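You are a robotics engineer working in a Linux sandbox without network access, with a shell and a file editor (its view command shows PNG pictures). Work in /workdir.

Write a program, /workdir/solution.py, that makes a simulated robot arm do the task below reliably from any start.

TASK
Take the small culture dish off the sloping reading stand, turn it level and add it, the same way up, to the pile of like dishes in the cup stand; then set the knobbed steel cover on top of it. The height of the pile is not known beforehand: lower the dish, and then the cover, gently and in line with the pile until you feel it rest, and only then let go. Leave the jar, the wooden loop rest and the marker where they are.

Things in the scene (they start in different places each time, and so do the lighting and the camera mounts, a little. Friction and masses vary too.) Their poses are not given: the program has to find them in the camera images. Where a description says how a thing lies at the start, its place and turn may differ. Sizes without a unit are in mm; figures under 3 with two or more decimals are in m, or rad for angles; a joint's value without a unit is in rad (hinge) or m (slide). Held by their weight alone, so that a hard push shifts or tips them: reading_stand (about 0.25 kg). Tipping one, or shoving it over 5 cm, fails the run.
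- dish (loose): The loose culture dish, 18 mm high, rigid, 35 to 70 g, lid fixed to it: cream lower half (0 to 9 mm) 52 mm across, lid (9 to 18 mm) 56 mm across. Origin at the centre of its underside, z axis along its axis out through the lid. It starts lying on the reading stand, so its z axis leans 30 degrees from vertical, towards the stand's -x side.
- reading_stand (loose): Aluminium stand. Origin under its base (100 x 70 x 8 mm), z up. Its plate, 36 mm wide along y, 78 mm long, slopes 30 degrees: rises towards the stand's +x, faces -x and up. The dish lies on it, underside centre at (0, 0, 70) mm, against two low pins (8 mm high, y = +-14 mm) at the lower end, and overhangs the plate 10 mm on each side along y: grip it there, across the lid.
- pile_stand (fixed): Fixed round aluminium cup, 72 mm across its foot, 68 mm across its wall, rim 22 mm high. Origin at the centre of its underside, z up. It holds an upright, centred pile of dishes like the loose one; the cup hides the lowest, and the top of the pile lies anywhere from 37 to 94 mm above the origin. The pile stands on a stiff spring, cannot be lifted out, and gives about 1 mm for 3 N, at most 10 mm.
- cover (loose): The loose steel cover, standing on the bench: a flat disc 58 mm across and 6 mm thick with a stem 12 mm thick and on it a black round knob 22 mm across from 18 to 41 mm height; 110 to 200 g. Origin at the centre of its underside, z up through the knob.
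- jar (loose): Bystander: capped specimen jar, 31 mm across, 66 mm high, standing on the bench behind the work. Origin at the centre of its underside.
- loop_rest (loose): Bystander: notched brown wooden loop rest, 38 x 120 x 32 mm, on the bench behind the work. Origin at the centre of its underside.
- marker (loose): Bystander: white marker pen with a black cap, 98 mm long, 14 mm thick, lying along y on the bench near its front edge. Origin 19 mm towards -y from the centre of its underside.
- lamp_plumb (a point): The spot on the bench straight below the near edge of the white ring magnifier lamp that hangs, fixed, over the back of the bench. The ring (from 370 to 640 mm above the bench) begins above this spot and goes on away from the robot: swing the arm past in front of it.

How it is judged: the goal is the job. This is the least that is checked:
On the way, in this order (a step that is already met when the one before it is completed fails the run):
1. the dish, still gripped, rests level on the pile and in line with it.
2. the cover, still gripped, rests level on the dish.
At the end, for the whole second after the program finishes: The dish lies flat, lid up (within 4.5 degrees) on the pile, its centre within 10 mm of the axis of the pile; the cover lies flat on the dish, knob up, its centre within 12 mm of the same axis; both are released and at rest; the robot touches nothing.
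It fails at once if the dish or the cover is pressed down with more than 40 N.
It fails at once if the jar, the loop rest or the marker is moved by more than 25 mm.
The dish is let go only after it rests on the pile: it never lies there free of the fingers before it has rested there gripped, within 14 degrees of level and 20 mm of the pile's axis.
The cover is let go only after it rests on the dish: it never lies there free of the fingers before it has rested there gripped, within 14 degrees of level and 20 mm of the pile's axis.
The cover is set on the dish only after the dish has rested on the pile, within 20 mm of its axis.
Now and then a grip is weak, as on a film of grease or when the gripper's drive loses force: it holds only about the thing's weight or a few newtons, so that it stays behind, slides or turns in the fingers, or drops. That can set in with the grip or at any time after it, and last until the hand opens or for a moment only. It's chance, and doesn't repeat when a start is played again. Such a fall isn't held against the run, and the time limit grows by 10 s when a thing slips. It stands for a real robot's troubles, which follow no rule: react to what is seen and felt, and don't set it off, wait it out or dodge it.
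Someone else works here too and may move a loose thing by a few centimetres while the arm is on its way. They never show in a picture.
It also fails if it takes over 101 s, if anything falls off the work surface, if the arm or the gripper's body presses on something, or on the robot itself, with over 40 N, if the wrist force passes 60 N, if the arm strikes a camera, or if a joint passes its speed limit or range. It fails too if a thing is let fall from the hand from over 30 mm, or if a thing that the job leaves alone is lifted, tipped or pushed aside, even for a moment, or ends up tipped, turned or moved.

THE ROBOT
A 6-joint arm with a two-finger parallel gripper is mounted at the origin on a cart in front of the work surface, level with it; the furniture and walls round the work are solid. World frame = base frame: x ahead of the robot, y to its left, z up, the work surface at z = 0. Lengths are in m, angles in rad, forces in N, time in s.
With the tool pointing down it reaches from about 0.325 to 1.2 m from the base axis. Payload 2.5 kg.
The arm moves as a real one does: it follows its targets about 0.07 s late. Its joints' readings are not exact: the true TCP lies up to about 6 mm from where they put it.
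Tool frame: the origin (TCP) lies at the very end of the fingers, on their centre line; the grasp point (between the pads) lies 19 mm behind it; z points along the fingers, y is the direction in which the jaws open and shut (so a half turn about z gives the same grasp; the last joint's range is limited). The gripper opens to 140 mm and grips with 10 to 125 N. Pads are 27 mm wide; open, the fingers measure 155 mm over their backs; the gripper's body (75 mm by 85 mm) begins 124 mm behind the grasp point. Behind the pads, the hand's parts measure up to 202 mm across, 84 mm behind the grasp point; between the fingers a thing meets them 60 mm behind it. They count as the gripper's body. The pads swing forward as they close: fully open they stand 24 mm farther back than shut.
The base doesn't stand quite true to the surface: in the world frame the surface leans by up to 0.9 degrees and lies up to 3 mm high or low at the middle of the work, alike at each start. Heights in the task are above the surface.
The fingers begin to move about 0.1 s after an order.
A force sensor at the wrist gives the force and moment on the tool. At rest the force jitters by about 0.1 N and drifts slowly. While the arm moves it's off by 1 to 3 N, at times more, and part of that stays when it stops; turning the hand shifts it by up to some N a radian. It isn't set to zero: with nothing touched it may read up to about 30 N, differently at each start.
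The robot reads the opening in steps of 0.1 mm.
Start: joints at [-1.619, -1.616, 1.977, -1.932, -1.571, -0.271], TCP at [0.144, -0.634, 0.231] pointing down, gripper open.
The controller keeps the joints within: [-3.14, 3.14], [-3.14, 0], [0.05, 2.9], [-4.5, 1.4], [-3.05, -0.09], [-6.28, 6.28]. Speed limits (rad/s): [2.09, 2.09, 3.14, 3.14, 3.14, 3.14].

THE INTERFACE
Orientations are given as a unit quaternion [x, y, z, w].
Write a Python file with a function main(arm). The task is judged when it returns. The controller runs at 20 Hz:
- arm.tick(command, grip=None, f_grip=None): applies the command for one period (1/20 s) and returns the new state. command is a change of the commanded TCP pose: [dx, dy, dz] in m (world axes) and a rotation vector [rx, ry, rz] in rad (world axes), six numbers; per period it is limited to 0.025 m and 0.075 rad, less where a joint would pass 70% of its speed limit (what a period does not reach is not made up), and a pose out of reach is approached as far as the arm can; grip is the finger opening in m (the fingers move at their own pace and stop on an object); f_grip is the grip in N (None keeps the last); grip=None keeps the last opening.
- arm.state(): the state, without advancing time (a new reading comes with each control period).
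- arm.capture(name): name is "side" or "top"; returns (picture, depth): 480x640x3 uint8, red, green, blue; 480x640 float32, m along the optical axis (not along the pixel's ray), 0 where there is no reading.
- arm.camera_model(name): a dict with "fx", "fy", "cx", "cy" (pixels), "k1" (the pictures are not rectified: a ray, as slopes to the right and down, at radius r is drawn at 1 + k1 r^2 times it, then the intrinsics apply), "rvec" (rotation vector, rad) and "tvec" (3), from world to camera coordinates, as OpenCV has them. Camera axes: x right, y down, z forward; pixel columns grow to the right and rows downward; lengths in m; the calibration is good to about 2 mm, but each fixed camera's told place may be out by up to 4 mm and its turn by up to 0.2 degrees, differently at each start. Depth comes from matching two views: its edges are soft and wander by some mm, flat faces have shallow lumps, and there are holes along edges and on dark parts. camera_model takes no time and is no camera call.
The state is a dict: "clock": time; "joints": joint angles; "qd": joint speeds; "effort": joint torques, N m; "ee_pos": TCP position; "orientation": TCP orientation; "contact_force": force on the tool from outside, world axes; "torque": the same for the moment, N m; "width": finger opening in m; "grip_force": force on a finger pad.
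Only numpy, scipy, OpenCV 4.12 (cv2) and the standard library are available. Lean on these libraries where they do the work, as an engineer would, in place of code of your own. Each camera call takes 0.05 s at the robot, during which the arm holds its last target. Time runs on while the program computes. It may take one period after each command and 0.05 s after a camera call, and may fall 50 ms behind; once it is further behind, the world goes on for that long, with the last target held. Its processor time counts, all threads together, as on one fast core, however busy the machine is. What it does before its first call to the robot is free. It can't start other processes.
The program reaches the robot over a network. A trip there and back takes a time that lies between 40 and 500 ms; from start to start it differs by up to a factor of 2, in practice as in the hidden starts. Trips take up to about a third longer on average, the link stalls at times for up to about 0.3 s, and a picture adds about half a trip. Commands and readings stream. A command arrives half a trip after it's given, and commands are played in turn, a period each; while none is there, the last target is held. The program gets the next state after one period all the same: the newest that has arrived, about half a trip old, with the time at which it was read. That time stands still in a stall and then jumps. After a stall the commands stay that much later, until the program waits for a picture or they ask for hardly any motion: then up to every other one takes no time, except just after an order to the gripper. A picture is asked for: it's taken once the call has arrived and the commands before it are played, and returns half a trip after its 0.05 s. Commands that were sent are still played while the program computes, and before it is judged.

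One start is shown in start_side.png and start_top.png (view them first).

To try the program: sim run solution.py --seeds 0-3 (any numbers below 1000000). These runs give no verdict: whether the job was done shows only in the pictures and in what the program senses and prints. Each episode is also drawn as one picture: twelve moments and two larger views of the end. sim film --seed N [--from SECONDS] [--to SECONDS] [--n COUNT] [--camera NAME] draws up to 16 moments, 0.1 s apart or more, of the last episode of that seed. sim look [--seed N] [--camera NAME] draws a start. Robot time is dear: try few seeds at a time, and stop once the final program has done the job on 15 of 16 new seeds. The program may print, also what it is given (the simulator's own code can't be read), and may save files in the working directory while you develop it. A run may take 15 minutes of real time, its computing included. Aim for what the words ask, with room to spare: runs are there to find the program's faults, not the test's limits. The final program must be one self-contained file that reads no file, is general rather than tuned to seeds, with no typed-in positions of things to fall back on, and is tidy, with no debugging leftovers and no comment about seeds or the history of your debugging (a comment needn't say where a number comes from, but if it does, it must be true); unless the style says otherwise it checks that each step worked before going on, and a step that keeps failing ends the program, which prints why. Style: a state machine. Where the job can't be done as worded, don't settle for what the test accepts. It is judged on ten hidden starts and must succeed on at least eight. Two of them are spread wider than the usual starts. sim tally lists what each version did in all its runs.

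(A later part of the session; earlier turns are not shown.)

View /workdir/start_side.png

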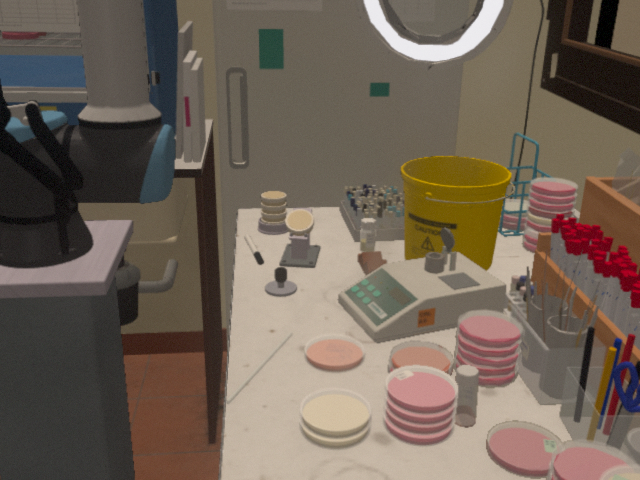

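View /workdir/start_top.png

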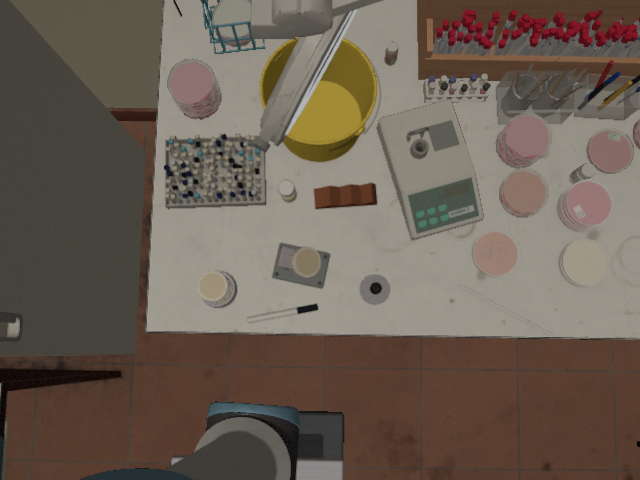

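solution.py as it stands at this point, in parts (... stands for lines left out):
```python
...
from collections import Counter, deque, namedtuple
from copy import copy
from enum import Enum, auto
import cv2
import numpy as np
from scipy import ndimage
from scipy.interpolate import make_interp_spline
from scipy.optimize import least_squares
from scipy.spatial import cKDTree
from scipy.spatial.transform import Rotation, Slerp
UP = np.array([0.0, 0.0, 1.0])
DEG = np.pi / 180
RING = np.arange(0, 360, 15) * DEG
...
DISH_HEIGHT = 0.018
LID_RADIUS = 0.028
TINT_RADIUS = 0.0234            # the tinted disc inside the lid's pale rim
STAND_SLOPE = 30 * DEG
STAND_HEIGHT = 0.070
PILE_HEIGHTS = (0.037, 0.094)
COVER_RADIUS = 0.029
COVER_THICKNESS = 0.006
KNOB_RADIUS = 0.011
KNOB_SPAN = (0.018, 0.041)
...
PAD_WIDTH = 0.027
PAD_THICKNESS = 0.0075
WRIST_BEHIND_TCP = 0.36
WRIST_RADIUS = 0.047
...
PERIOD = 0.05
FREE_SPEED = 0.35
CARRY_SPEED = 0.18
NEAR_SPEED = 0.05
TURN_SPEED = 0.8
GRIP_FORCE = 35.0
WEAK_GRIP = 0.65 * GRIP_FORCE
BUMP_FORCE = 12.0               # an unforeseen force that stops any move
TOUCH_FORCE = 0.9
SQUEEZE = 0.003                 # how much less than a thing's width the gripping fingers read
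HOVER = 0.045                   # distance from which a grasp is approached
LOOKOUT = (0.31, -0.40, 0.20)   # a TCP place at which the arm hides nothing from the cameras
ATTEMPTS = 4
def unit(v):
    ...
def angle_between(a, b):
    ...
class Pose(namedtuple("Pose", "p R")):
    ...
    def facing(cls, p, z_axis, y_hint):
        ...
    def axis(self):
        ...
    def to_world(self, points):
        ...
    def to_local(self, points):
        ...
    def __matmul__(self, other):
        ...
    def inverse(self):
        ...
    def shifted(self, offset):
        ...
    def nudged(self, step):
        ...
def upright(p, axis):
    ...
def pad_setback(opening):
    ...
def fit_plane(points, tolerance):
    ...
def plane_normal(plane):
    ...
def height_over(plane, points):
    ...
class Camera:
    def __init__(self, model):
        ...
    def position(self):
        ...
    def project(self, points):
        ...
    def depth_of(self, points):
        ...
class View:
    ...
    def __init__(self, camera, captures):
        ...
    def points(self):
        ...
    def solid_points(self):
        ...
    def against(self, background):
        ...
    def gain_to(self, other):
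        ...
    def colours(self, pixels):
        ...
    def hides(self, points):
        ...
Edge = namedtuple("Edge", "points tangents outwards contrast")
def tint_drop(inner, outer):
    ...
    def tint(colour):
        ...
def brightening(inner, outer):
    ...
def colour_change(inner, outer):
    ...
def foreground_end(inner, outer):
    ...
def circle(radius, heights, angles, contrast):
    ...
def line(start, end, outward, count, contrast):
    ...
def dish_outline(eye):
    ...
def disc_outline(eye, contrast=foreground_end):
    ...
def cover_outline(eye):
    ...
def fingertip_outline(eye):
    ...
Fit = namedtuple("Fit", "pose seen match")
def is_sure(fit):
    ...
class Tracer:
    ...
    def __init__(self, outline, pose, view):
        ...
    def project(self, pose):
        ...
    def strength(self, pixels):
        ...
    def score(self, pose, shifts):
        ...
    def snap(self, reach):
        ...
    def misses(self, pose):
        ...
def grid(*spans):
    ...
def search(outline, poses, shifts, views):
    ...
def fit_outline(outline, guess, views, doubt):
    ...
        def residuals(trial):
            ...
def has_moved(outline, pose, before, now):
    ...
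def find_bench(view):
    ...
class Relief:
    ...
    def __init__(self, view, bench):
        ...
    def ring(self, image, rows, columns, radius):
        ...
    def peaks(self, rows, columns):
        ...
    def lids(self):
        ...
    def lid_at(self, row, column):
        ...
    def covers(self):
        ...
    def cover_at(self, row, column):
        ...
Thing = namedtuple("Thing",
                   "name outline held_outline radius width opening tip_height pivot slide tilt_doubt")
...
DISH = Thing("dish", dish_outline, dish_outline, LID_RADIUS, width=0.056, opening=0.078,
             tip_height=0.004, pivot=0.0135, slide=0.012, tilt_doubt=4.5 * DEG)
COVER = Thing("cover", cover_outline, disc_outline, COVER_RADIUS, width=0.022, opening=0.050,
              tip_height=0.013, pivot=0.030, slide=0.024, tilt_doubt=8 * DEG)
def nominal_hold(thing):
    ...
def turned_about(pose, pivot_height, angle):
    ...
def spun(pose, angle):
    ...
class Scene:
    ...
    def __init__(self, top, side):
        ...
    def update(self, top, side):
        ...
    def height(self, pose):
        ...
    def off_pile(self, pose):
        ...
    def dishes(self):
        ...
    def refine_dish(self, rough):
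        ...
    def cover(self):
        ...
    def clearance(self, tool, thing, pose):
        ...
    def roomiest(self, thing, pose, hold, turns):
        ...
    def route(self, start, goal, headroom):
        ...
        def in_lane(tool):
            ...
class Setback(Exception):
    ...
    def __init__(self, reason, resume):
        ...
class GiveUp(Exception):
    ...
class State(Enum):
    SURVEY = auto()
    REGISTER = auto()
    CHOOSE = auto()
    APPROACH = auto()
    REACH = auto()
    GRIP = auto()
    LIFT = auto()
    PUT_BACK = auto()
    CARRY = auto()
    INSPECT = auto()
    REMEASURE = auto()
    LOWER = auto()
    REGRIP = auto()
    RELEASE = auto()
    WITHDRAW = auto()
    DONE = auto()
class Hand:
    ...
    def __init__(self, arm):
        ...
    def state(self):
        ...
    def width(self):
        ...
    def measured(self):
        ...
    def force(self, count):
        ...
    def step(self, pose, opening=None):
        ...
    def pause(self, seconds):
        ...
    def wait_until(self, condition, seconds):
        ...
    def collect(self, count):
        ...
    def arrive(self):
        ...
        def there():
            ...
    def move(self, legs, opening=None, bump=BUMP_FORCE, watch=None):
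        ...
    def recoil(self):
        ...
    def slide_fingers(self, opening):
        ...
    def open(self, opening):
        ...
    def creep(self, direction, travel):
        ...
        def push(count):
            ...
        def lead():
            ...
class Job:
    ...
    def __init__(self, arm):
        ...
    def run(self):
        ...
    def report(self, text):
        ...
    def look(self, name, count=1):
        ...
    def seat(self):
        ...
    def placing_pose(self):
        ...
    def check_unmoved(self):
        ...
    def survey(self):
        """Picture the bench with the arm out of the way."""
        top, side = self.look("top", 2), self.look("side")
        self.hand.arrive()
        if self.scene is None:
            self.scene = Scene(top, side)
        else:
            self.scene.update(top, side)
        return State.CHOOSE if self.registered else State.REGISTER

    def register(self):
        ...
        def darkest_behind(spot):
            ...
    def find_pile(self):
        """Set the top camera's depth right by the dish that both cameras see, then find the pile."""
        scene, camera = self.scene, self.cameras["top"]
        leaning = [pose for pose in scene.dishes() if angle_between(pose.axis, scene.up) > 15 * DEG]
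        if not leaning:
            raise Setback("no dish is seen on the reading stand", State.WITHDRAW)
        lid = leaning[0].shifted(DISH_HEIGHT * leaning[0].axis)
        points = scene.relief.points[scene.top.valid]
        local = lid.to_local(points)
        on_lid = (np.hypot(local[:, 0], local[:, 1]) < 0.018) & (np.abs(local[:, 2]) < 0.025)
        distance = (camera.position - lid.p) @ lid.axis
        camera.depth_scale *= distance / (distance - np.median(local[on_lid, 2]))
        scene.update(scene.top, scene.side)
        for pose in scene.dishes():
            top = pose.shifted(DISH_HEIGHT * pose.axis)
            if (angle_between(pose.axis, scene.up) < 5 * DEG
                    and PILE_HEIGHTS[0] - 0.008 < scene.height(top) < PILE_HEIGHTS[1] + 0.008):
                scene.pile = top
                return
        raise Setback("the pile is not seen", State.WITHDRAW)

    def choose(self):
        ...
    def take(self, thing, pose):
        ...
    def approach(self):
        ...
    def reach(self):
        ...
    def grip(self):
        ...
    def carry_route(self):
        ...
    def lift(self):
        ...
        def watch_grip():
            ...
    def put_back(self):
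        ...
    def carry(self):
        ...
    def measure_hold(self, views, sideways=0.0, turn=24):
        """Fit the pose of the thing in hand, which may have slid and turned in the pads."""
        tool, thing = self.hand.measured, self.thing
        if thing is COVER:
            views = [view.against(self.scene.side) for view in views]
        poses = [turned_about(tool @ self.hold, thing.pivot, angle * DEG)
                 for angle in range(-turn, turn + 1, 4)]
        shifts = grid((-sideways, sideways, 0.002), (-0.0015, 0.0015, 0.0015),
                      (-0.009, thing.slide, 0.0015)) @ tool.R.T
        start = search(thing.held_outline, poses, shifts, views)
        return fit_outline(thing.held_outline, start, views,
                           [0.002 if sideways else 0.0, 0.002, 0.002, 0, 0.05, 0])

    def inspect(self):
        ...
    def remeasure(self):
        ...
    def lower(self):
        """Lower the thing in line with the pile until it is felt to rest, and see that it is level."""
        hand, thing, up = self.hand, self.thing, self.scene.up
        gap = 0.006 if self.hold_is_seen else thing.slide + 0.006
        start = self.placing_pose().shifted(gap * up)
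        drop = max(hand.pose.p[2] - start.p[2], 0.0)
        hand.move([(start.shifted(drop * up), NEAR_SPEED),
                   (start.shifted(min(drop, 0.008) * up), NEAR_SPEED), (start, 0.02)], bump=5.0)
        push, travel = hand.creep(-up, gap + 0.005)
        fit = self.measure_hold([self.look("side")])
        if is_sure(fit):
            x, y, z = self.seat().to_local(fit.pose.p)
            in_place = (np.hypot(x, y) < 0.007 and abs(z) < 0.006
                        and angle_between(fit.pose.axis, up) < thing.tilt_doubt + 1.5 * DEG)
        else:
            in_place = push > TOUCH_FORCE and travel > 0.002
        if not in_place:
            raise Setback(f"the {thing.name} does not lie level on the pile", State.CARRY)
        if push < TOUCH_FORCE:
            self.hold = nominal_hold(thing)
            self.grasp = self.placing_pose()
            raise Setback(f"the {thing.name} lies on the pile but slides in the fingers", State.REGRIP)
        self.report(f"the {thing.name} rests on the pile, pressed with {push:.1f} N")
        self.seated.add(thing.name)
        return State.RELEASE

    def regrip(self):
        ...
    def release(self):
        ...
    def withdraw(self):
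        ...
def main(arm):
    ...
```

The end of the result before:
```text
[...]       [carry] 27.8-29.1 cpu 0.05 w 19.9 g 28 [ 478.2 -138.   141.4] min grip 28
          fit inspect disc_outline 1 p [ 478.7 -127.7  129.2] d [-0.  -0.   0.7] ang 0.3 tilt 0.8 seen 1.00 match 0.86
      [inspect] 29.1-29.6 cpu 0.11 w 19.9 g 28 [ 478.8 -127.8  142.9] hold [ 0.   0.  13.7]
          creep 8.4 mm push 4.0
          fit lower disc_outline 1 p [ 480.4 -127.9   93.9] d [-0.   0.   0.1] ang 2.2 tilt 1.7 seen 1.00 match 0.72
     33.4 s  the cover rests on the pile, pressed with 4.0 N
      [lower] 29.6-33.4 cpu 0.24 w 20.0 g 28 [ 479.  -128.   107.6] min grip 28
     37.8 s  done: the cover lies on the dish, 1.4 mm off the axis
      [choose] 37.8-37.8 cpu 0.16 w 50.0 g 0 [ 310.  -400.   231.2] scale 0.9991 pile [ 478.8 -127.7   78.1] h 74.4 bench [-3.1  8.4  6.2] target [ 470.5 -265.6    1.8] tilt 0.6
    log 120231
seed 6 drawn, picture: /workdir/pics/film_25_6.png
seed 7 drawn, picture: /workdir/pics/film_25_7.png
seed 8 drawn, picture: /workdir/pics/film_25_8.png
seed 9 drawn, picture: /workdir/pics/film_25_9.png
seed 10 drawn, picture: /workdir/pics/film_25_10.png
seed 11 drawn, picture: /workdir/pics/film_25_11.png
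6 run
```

```bash
cd /workdir; python3 - <<'E'
s=open('solution.py').read()
def rep(a,b):
    global s
    assert s.count(a)==1,(s.count(a),a)
    s=s.replace(a,b)
rep("hand.creep(-up, gap + 0.005)","hand.creep(-up, gap + 0.010)")
rep("(-0.009, thing.slide, 0.0015)","(-0.012, thing.slide, 0.0015)")
rep('''        """Picture the bench with the arm out of the way."""
        top, side = self.look("top", 2), self.look("side")''','''        """Picture the bench with the arm out of the way.

        The side picture comes first, so that any later change shows up against it.
        """
        side, top = self.look("side"), self.look("top", 2)''')
rep('''        if not leaning:
            raise Setback("no dish is seen on the reading stand", State.WITHDRAW)
''','''        if not leaning or not is_sure(fit_outline(dish_outline, leaning[0], [scene.side], [0.001] * 3 + [0] * 3)):
            raise Setback("the cameras do not agree on a dish on the reading stand", State.WITHDRAW)
''')
open('solution.py','w').write(s)
E
cat > inject.py <<'E'

_main2=main
def main(arm):
    faults=list(FAULTS); cnt=Counter(); job=[None]; left=[0]
    _init=Job.__init__
    def init(self,a): _init(self,a); job[0]=self
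    Job.__init__=init
    _take=Job.take
    def take(self,thing,pose):
        r=_take(self,thing,pose)
        if faults and faults[0][0]=='pitch' and faults[0][1]==thing.name:
            f=faults.pop(0); self.grasp=turned_about(self.grasp@self.hold,thing.pivot,f[2]*DEG)@self.hold.inverse(); print('INJECT',f)
        return r
    Job.take=take
    class A:
        def __getattr__(s,n): return getattr(arm,n)
        def tick(s,c,grip=None,f_grip=None):
            j=job[0]
            if faults and faults[0][0]==CUR[0] and faults[0][1]==j.thing.name:
                cnt[0]+=1
                if cnt[0]>=faults[0][2]:
                    print('INJECT',faults.pop(0),j.hand.pose.p*1e3); cnt[0]=0; left[0]=4; grip=j.thing.width+.002
            elif left[0]:
                left[0]-=1
                if not left[0] and grip is None and j.hand.opening==0: grip=0.
            return arm.tick(c,grip,f_grip)
    _main2(A())
E
mk(){ (cat solution.py tail.py; echo "FAULTS=$2"; cat inject.py) > $1; }
mk i1.py "[('carry','dish',14),('carry','cover',22)]"
mk i2.py "[('pitch','dish',20),('lower','cover',4)]"
mk i3.py "[('lift','dish',14),('lower','dish',4)]"
for x in "i1.py 0" "i1.py 9" "i2.py 2" "i3.py 5"; do set -- $x; sim run $1 --seeds $2-$2 > o_$1_$2.txt & done; wait; cat o_i*.txt | grep -v "fit register\|\[register" | cut -c1-200
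```

```text
seed 0: ran (78.58 s, 1.78 s of it while the program computed)
  peaks (forces smoothed over 0.04 s; joint_speed as a share of its limit): {'wrist_N': 7.12, 'joint_speed': 0.4}
  printed:
      [choose] 5.3-5.3 cpu 1.26 w 0.0 g 0 [494.1 121.7 160. ] scale 0.9960 pile [ 481.6 -112.4   89.9] h 84.7 bench [-2.5  9.3  7.4] target [505.3 147.   77.3] tilt 30.6
      [lift] 10.3-10.5 cpu 0.02 w 53.5 g 18 [505.4 146.2  78.6] min grip 18
     10.5 s  LIFT: the grip on the dish has weakened
          creep 2.1 mm push 1.7
      [put_back] 10.5-12.1 cpu 0.03 w 53.5 g 18 [505.4 146.2  78.5] min grip 18
      [regrip] 12.1-13.3 cpu 0.02 w 77.9 g 0 [505.3 146.2  78.5] 
      [lift] 14.2-15.3 cpu 0.03 w 52.5 g 35 [505.3 146.2 117.5] min grip 34
    INJECT ('carry', 'dish', 14) [497.9  65.9 125.6]
      [carry] 15.3-16.6 cpu 0.04 w 35.7 g 0 [492.4   4.6 125.6] min grip 0
     16.6 s  CARRY: the dish slipped out of the fingers
      [choose] 20.8-20.8 cpu 0.47 w 77.9 g 0 [ 310. -400.  200.] scale 0.9960 pile [ 481.6 -112.4   89.9] h 84.6 bench [-4.   9.7  8.4] target [493.8  27.2   3. ] tilt 0.6
      [lift] 27.5-29.2 cpu 0.06 w 52.7 g 35 [493.8  27.2  84.4] min grip 34
      [carry] 29.2-30.4 cpu 0.05 w 52.7 g 35 [484.6 -78.4 112.2] min grip 35
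          fit inspect dish_outline 1 p [ 482.2 -112.4  114. ] d [-0.9  0.1  0.6] ang 1.1 tilt 1.6 seen 1.00 match 0.98
      [inspect] 30.4-31.1 cpu 0.11 w 52.2 g 39 [ 481.6 -112.4  113.3] hold [ 0.  -0.6 -0.7]
          creep 3.0 mm push 3.8
          fit lower dish_outline 1 p [ 481.3 -112.5   89.2] d [-0.5  0.   0.5] ang 1.6 tilt 2.1 seen 1.00 match 0.98
     33.9 s  the dish rests on the pile, pressed with 3.8 N
      [lower] 31.1-33.9 cpu 0.18 w 52.2 g 39 [ 481.1 -112.5   92.5] min grip 39
     38.7 s  the dish lies on the pile, 1.1 mm off its axis
      [choose] 38.7-38.7 cpu 0.53 w 77.9 g 0 [ 310.  -400.   218.9] scale 0.9960 pile [ 481.6 -112.4   89.9] h 84.7 bench [-2.7 10.1  7.7] target [ 534.8 -201.8    3.4] tilt 0.6
      [lift] 44.7-46.5 cpu 0.08 w 19.5 g 34 [ 534.8 -201.9  121.7] min grip 34
    INJECT ('carry', 'cover', 22) [ 481.7 -112.7  154.9]
      [carry] 46.5-47.7 cpu 0.04 w 19.5 g 34 [ 485.5 -123.5  152.4] min grip 34
      [inspect] 47.7-48.3 cpu 0.03 w 0.4 g 0 [ 481.7 -112.7  154.9] hold [ 0.   0.  12.9]
     48.3 s  INSPECT: the cover slipped out of the fingers
      [choose] 52.7-52.7 cpu 0.15 w 50.0 g 0 [ 310.  -400.   231.4] scale 0.9960 pile [ 481.6 -112.4   89.9] h 84.7 bench [-2.6  9.3  7.5] target [ 481.6 -113.   106.8] tilt 0.6
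      [lift] 57.9-59.1 cpu 0.05 w 19.5 g 35 [ 481.7 -113.1  169.5] min grip 35
      [carry] 59.1-59.6 cpu 0.03 w 19.5 g 35 [ 481.5 -112.8  175.4] min grip 35
          fit inspect disc_outline 1 p [ 482.6 -114.6  161.5] d [-0.3  0.   0.5] ang 1.1 tilt 2.4 seen 1.00 match 0.81
      [inspect] 59.6-59.8 cpu 0.13 w 19.5 g 35 [ 481.6 -112.6  175.4] hold [ 0.  -1.2 13.9]
          creep 8.7 mm push 4.2
          fit lower disc_outline 1 p [ 480.3 -108.2   89. ] d [-0.1  0.  -0.2] ang 0.4 tilt 8.9 seen 1.00 match 0.64
      [lower] 59.8-64.9 cpu 0.25 w 19.5 g 36 [ 480.5 -112.6  119.2] min grip 35
     64.9 s  LOWER: the cover does not lie level on the pile
      [carry] 64.9-66.9 cpu 0.05 w 19.5 g 35 [ 480.4 -112.5  167.6] min grip 35
          fit inspect disc_outline 1 p [ 481.6 -114.6  161.6] d [ 1.7 -0.1  0.1] ang 1.4 tilt 2.1 seen 1.00 match 0.79
      [inspect] 66.9-67.6 cpu 0.15 w 19.5 g 35 [ 480.4 -112.5  175.4] hold [ 0.  -1.4 13.8]
          creep 8.7 mm push 4.4
          fit lower disc_outline 1 p [ 481.8 -112.6  105.7] d [ 0.1 -0.   0.3] ang 1.5 tilt 2.0 seen 1.00 match 0.76
     72.3 s  the cover rests on the pile, pressed with 4.4 N
      [lower] 67.6-72.3 cpu 0.30 w 19.5 g 36 [ 480.3 -112.6  119.1] min grip 35
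     77.0 s  done: the cover lies on the dish, 1.8 mm off the axis
      [choose] 77.0-77.0 cpu 0.17 w 50.0 g 0 [ 310.  -400.   227.2] scale 0.9960 pile [ 481.6 -112.4   89.9] h 84.7 bench [-2.8 10.5  7.8] target [ 481.6 -113.   106.8] tilt 0.6
    log 106913
seed 0 drawn, picture: /workdir/pics/film_27_0.png
1 run
seed 9: ran (22.16 s, 1.79 s of it while the program computed)
  peaks (forces smoothed over 0.04 s; joint_speed as a share of its limit): {'wrist_N': 6.14, 'joint_speed': 0.39}; upsets: ['cover was moved 22 mm at 3.3 s']
  printed:
      [choose] 4.7-4.7 cpu 1.28 w 0.0 g 0 [494.4 -93.9 160. ] scale 1.0034 pile [518.4  56.8  43.5] h 37.4 bench [0.1 7.4 5.6] target [ 481.4 -100.9   73.5] tilt 30.4
      [lift] 9.6-10.7 cpu 0.03 w 52.6 g 35 [ 481.5 -101.7  114.4] min grip 34
    INJECT ('carry', 'dish', 14) [497.9 -22.6 124.2]
      [carry] 10.7-12.1 cpu 0.04 w 37.7 g 0 [510.2  35.1 124.2] min grip 0
     12.1 s  CARRY: the dish slipped out of the fingers
      [choose] 16.5-16.5 cpu 0.40 w 77.9 g 0 [ 310. -400.  200.] scale 1.0034 pile [518.4  56.8  43.5] h 37.3 bench [-2.3  8.2  6.9] target [ 481.4 -100.9   73.5] tilt 30.4
     16.5 s  CHOOSE: the dish is not seen lying lid up
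      [choose] 16.5-16.5 cpu 0.48 w 77.9 g 0 [ 310. -400.  200.] scale 1.0034 pile [518.4  56.8  43.5] h 37.5 bench [-1.9  7.5  6.6] target [ 481.4 -100.9   73.5] tilt 30.4
     16.5 s  CHOOSE: the dish is not seen lying lid up
      [choose] 16.5-16.5 cpu 0.51 w 77.9 g 0 [ 310. -400.  200.] scale 1.0034 pile [518.4  56.8  43.5] h 37.4 bench [0.  7.4 5.6] target [ 481.4 -100.9   73.5] tilt 30.4
     16.5 s  CHOOSE: the dish is not seen lying lid up
      [choose] 16.5-16.5 cpu 0.57 w 77.9 g 0 [ 310. -400.  200.] scale 1.0034 pile [518.4  56.8  43.5] h 37.5 bench [-1.3  8.2  6.2] target [ 481.4 -100.9   73.5] tilt 30.4
     16.5 s  CHOOSE: the dish is not seen lying lid up
     16.5 s  stopped: CHOOSE keeps failing: the dish is not seen lying lid up
    log 108081
seed 9 drawn, picture: /workdir/pics/film_26_9.png
1 run
seed 2: stopped at 37.68 s: the force at the wrist passed 60 N (37.68 s, 1.38 s of it while the program computed)
  peaks (forces smoothed over 0.04 s; joint_speed as a share of its limit): {'wrist_N': 61.68, 'joint_speed': 0.49}; upsets: ['cover was moved 19 mm at 25.5 s']
  printed:
    INJECT ('pitch', 'dish', 20)
      [choose] 4.7-4.7 cpu 1.00 w 0.0 g 0 [455.9  41.  160. ] scale 1.0010 pile [503.4 -96.2  66.3] h 61.1 bench [-1.5 10.2  7. ] target [519.1  34.5  75.8] tilt 30.5
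      [lift] 10.1-11.3 cpu 0.04 w 52.6 g 35 [516.6  30.6 115.5] min grip 34
      [carry] 11.3-12.5 cpu 0.03 w 52.6 g 35 [504.1 -89.  121.7] min grip 35
          fit inspect dish_outline 1 p [503.4 -91.8 120.1] d [-0.2 -0.2  0.5] ang 0.2 tilt 20.8 seen 1.00 match 0.98
      [inspect] 12.5-13.1 cpu 0.14 w 52.6 g 35 [503.3 -96.2 121.6] hold [0.  0.  1.4]
     13.1 s  INSPECT: the dish has shifted in the fingers
          fit remeasure dish_outline 2 p [503.9 -90.3 135.7] d [ 0.8 -1.2 -1. ] ang 3.0 tilt 58.1 seen 2.00 match 0.91
      [remeasure] 13.1-17.9 cpu 1.08 w 52.6 g 35 [ 502.3 -100.8  125.2] 
          fit inspect dish_outline 1 p [501.5 -96.1 117.6] d [-0.3  0.  -0.2] ang 0.1 tilt 0.7 seen 1.00 match 0.92
      [inspect] 17.9-18.4 cpu 0.10 w 52.6 g 35 [ 502.3 -101.   121.7] hold [-5.9  1.1  2.1]
          creep 7.6 mm push 3.4
          fit lower dish_outline 1 p [504.  -95.8  65.6] d [ 0.5 -0.  -0.7] ang 1.1 tilt 1.7 seen 1.00 match 0.96
     22.9 s  the dish rests on the pile, pressed with 3.4 N
      [lower] 18.4-22.9 cpu 0.25 w 52.6 g 35 [ 504.2 -101.2   68.9] min grip 35
     27.2 s  the dish lies on the pile, 1.2 mm off its axis
      [choose] 27.2-27.2 cpu 0.55 w 77.9 g 0 [ 310. -400.  200.] scale 1.0010 pile [503.4 -96.2  66.3] h 60.9 bench [-0.3 10.7  6.6] target [ 475.5 -350.4    1.7] tilt 0.6
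      [lift] 32.6-34.2 cpu 0.05 w 19.5 g 34 [ 475.6 -350.6  107. ] min grip 34
      [carry] 34.2-36.1 cpu 0.05 w 19.5 g 34 [ 501.1 -116.1  129.6] min grip 34
          fit inspect disc_outline 1 p [503.  -98.4 117.5] d [-0.2  0.1  0.7] ang 2.2 tilt 1.2 seen 1.00 match 0.86
      [inspect] 36.1-36.7 cpu 0.16 w 19.5 g 34 [503.3 -96.5 131.1] hold [ 0.   0.2 13.6]
    INJECT ('lower', 'cover', 4) [503.4 -96.6 130.3]
      [lower] 36.7-37.5 cpu 0.03 w 17.3 g 37 [504.4 -97.2 115.8] min grip 0
seed 2 drawn, picture: /workdir/pics/film_29_2.png
1 run
seed 5: ran (75.37 s, 1.95 s of it while the program computed)
  peaks (forces smoothed over 0.04 s; joint_speed as a share of its limit): {'wrist_N': 5.42, 'joint_speed': 0.42}
  printed:
      [choose] 5.1-5.1 cpu 1.48 w 0.0 g 0 [ 490.7 -268.   160. ] scale 0.9980 pile [446.8  68.1  68.4] h 62.6 bench [-2.7  8.8  6.4] target [ 500.7 -212.2   72.8] tilt 30.4
    INJECT ('lift', 'dish', 14) [ 500.3 -212.9  104. ]
      [lift] 10.7-11.8 cpu 0.03 w 53.5 g 19 [ 500.3 -212.8  108.3] min grip 19
      [carry] 11.8-12.1 cpu 0.02 w 35.7 g 0 [ 500.4 -212.9  120.8] min grip 0
     12.1 s  CARRY: the dish slipped out of the fingers
      [choose] 16.5-16.5 cpu 0.69 w 77.9 g 0 [ 310. -400.  200.] scale 0.9980 pile [446.8  68.1  68.4] h 62.5 bench [-4.2  8.4  7.2] target [ 508.9 -213.4   74.1] tilt 30.4
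      [lift] 22.5-23.6 cpu 0.04 w 52.6 g 35 [ 508.5 -214.   104.5] min grip 34
      [carry] 23.6-25.7 cpu 0.08 w 52.6 g 35 [452.   44.3 122.7] min grip 35
          fit inspect dish_outline 1 p [443.3  68.1 120.2] d [-2.   0.   0.4] ang 0.2 tilt 0.3 seen 1.00 match 1.00
      [inspect] 25.7-26.4 cpu 0.13 w 52.6 g 35 [446.8  68.1 122.7] hold [0.  3.5 2.5]
    INJECT ('lower', 'dish', 4) [447.6  68.  122.5]
      [lower] 26.4-27.2 cpu 0.03 w 46.1 g 0 [450.5  67.7 113.9] min grip 0
     27.2 s  LOWER: the dish slipped out of the fingers
      [choose] 32.5-32.5 cpu 0.71 w 77.9 g 0 [ 310.  -400.   224.9] scale 0.9980 pile [446.8  68.1  68.4] h 62.6 bench [-4.1  9.   7. ] target [447.3  67.6  68.2] tilt 0.6
      [lift] 38.9-39.9 cpu 0.03 w 52.6 g 35 [447.2  67.6  89.7] min grip 35
      [carry] 39.9-40.4 cpu 0.02 w 52.6 g 35 [447.2  67.7 104. ] min grip 35
          fit inspect dish_outline 1 p [443.3  67.9 101.9] d [-2.2  0.  -0.6] ang 0.2 tilt 0.7 seen 1.00 match 1.00
      [inspect] 40.4-40.5 cpu 0.09 w 52.6 g 35 [447.   67.9 104. ] hold [0.  3.7 2.1]
          creep 7.7 mm push 3.9
          fit lower dish_outline 1 p [447.1  68.   66.9] d [ 0.1 -0.   0. ] ang 0.3 tilt 0.3 seen 1.00 match 1.00
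     46.1 s  the dish rests on the pile, pressed with 3.9 N
      [lower] 40.5-46.1 cpu 0.23 w 52.6 g 35 [450.6  68.   68.9] min grip 35
     51.8 s  the dish lies on the pile, 1.6 mm off its axis
      [choose] 51.8-51.8 cpu 0.59 w 77.9 g 0 [ 310. -400.  200.] scale 0.9980 pile [446.8  68.1  68.4] h 62.6 bench [-3.   8.8  6.5] target [ 456.  -318.2    2.2] tilt 0.5
      [lift] 57.8-59.4 cpu 0.06 w 19.5 g 34 [ 455.9 -318.2   97.3] min grip 34
      [carry] 59.4-62.0 cpu 0.08 w 19.5 g 34 [447.5  37.6 131.6] min grip 34
          fit inspect disc_outline 1 p [443.8  65.9 119.1] d [-1.4  0.   0.3] ang 0.8 tilt 2.7 seen 1.00 match 0.86
      [inspect] 62.0-62.8 cpu 0.15 w 19.5 g 34 [446.7  67.9 133.1] hold [ 0.   2.9 14. ]
          creep 8.8 mm push 3.9
          fit lower disc_outline 1 p [446.9  65.8  84.1] d [-0.1  0.   0.4] ang 1.4 tilt 2.1 seen 1.00 match 0.79
     67.8 s  the cover rests on the pile, pressed with 3.9 N
      [lower] 62.8-67.8 cpu 0.30 w 19.5 g 34 [449.9  67.8  97.7] min grip 34
     73.8 s  done: the cover lies on the dish, 2.9 mm off the axis
      [choose] 73.8-73.8 cpu 0.18 w 50.0 g 0 [ 310.  -400.   230.1] scale 0.9980 pile [446.8  68.1  68.4] h 62.3 bench [-3.6  9.4  7. ] target [ 456.  -318.2    2.2] tilt 0.5
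    log 109800
seed 5 drawn, picture: /workdir/pics/film_28_5.png
1 run
```

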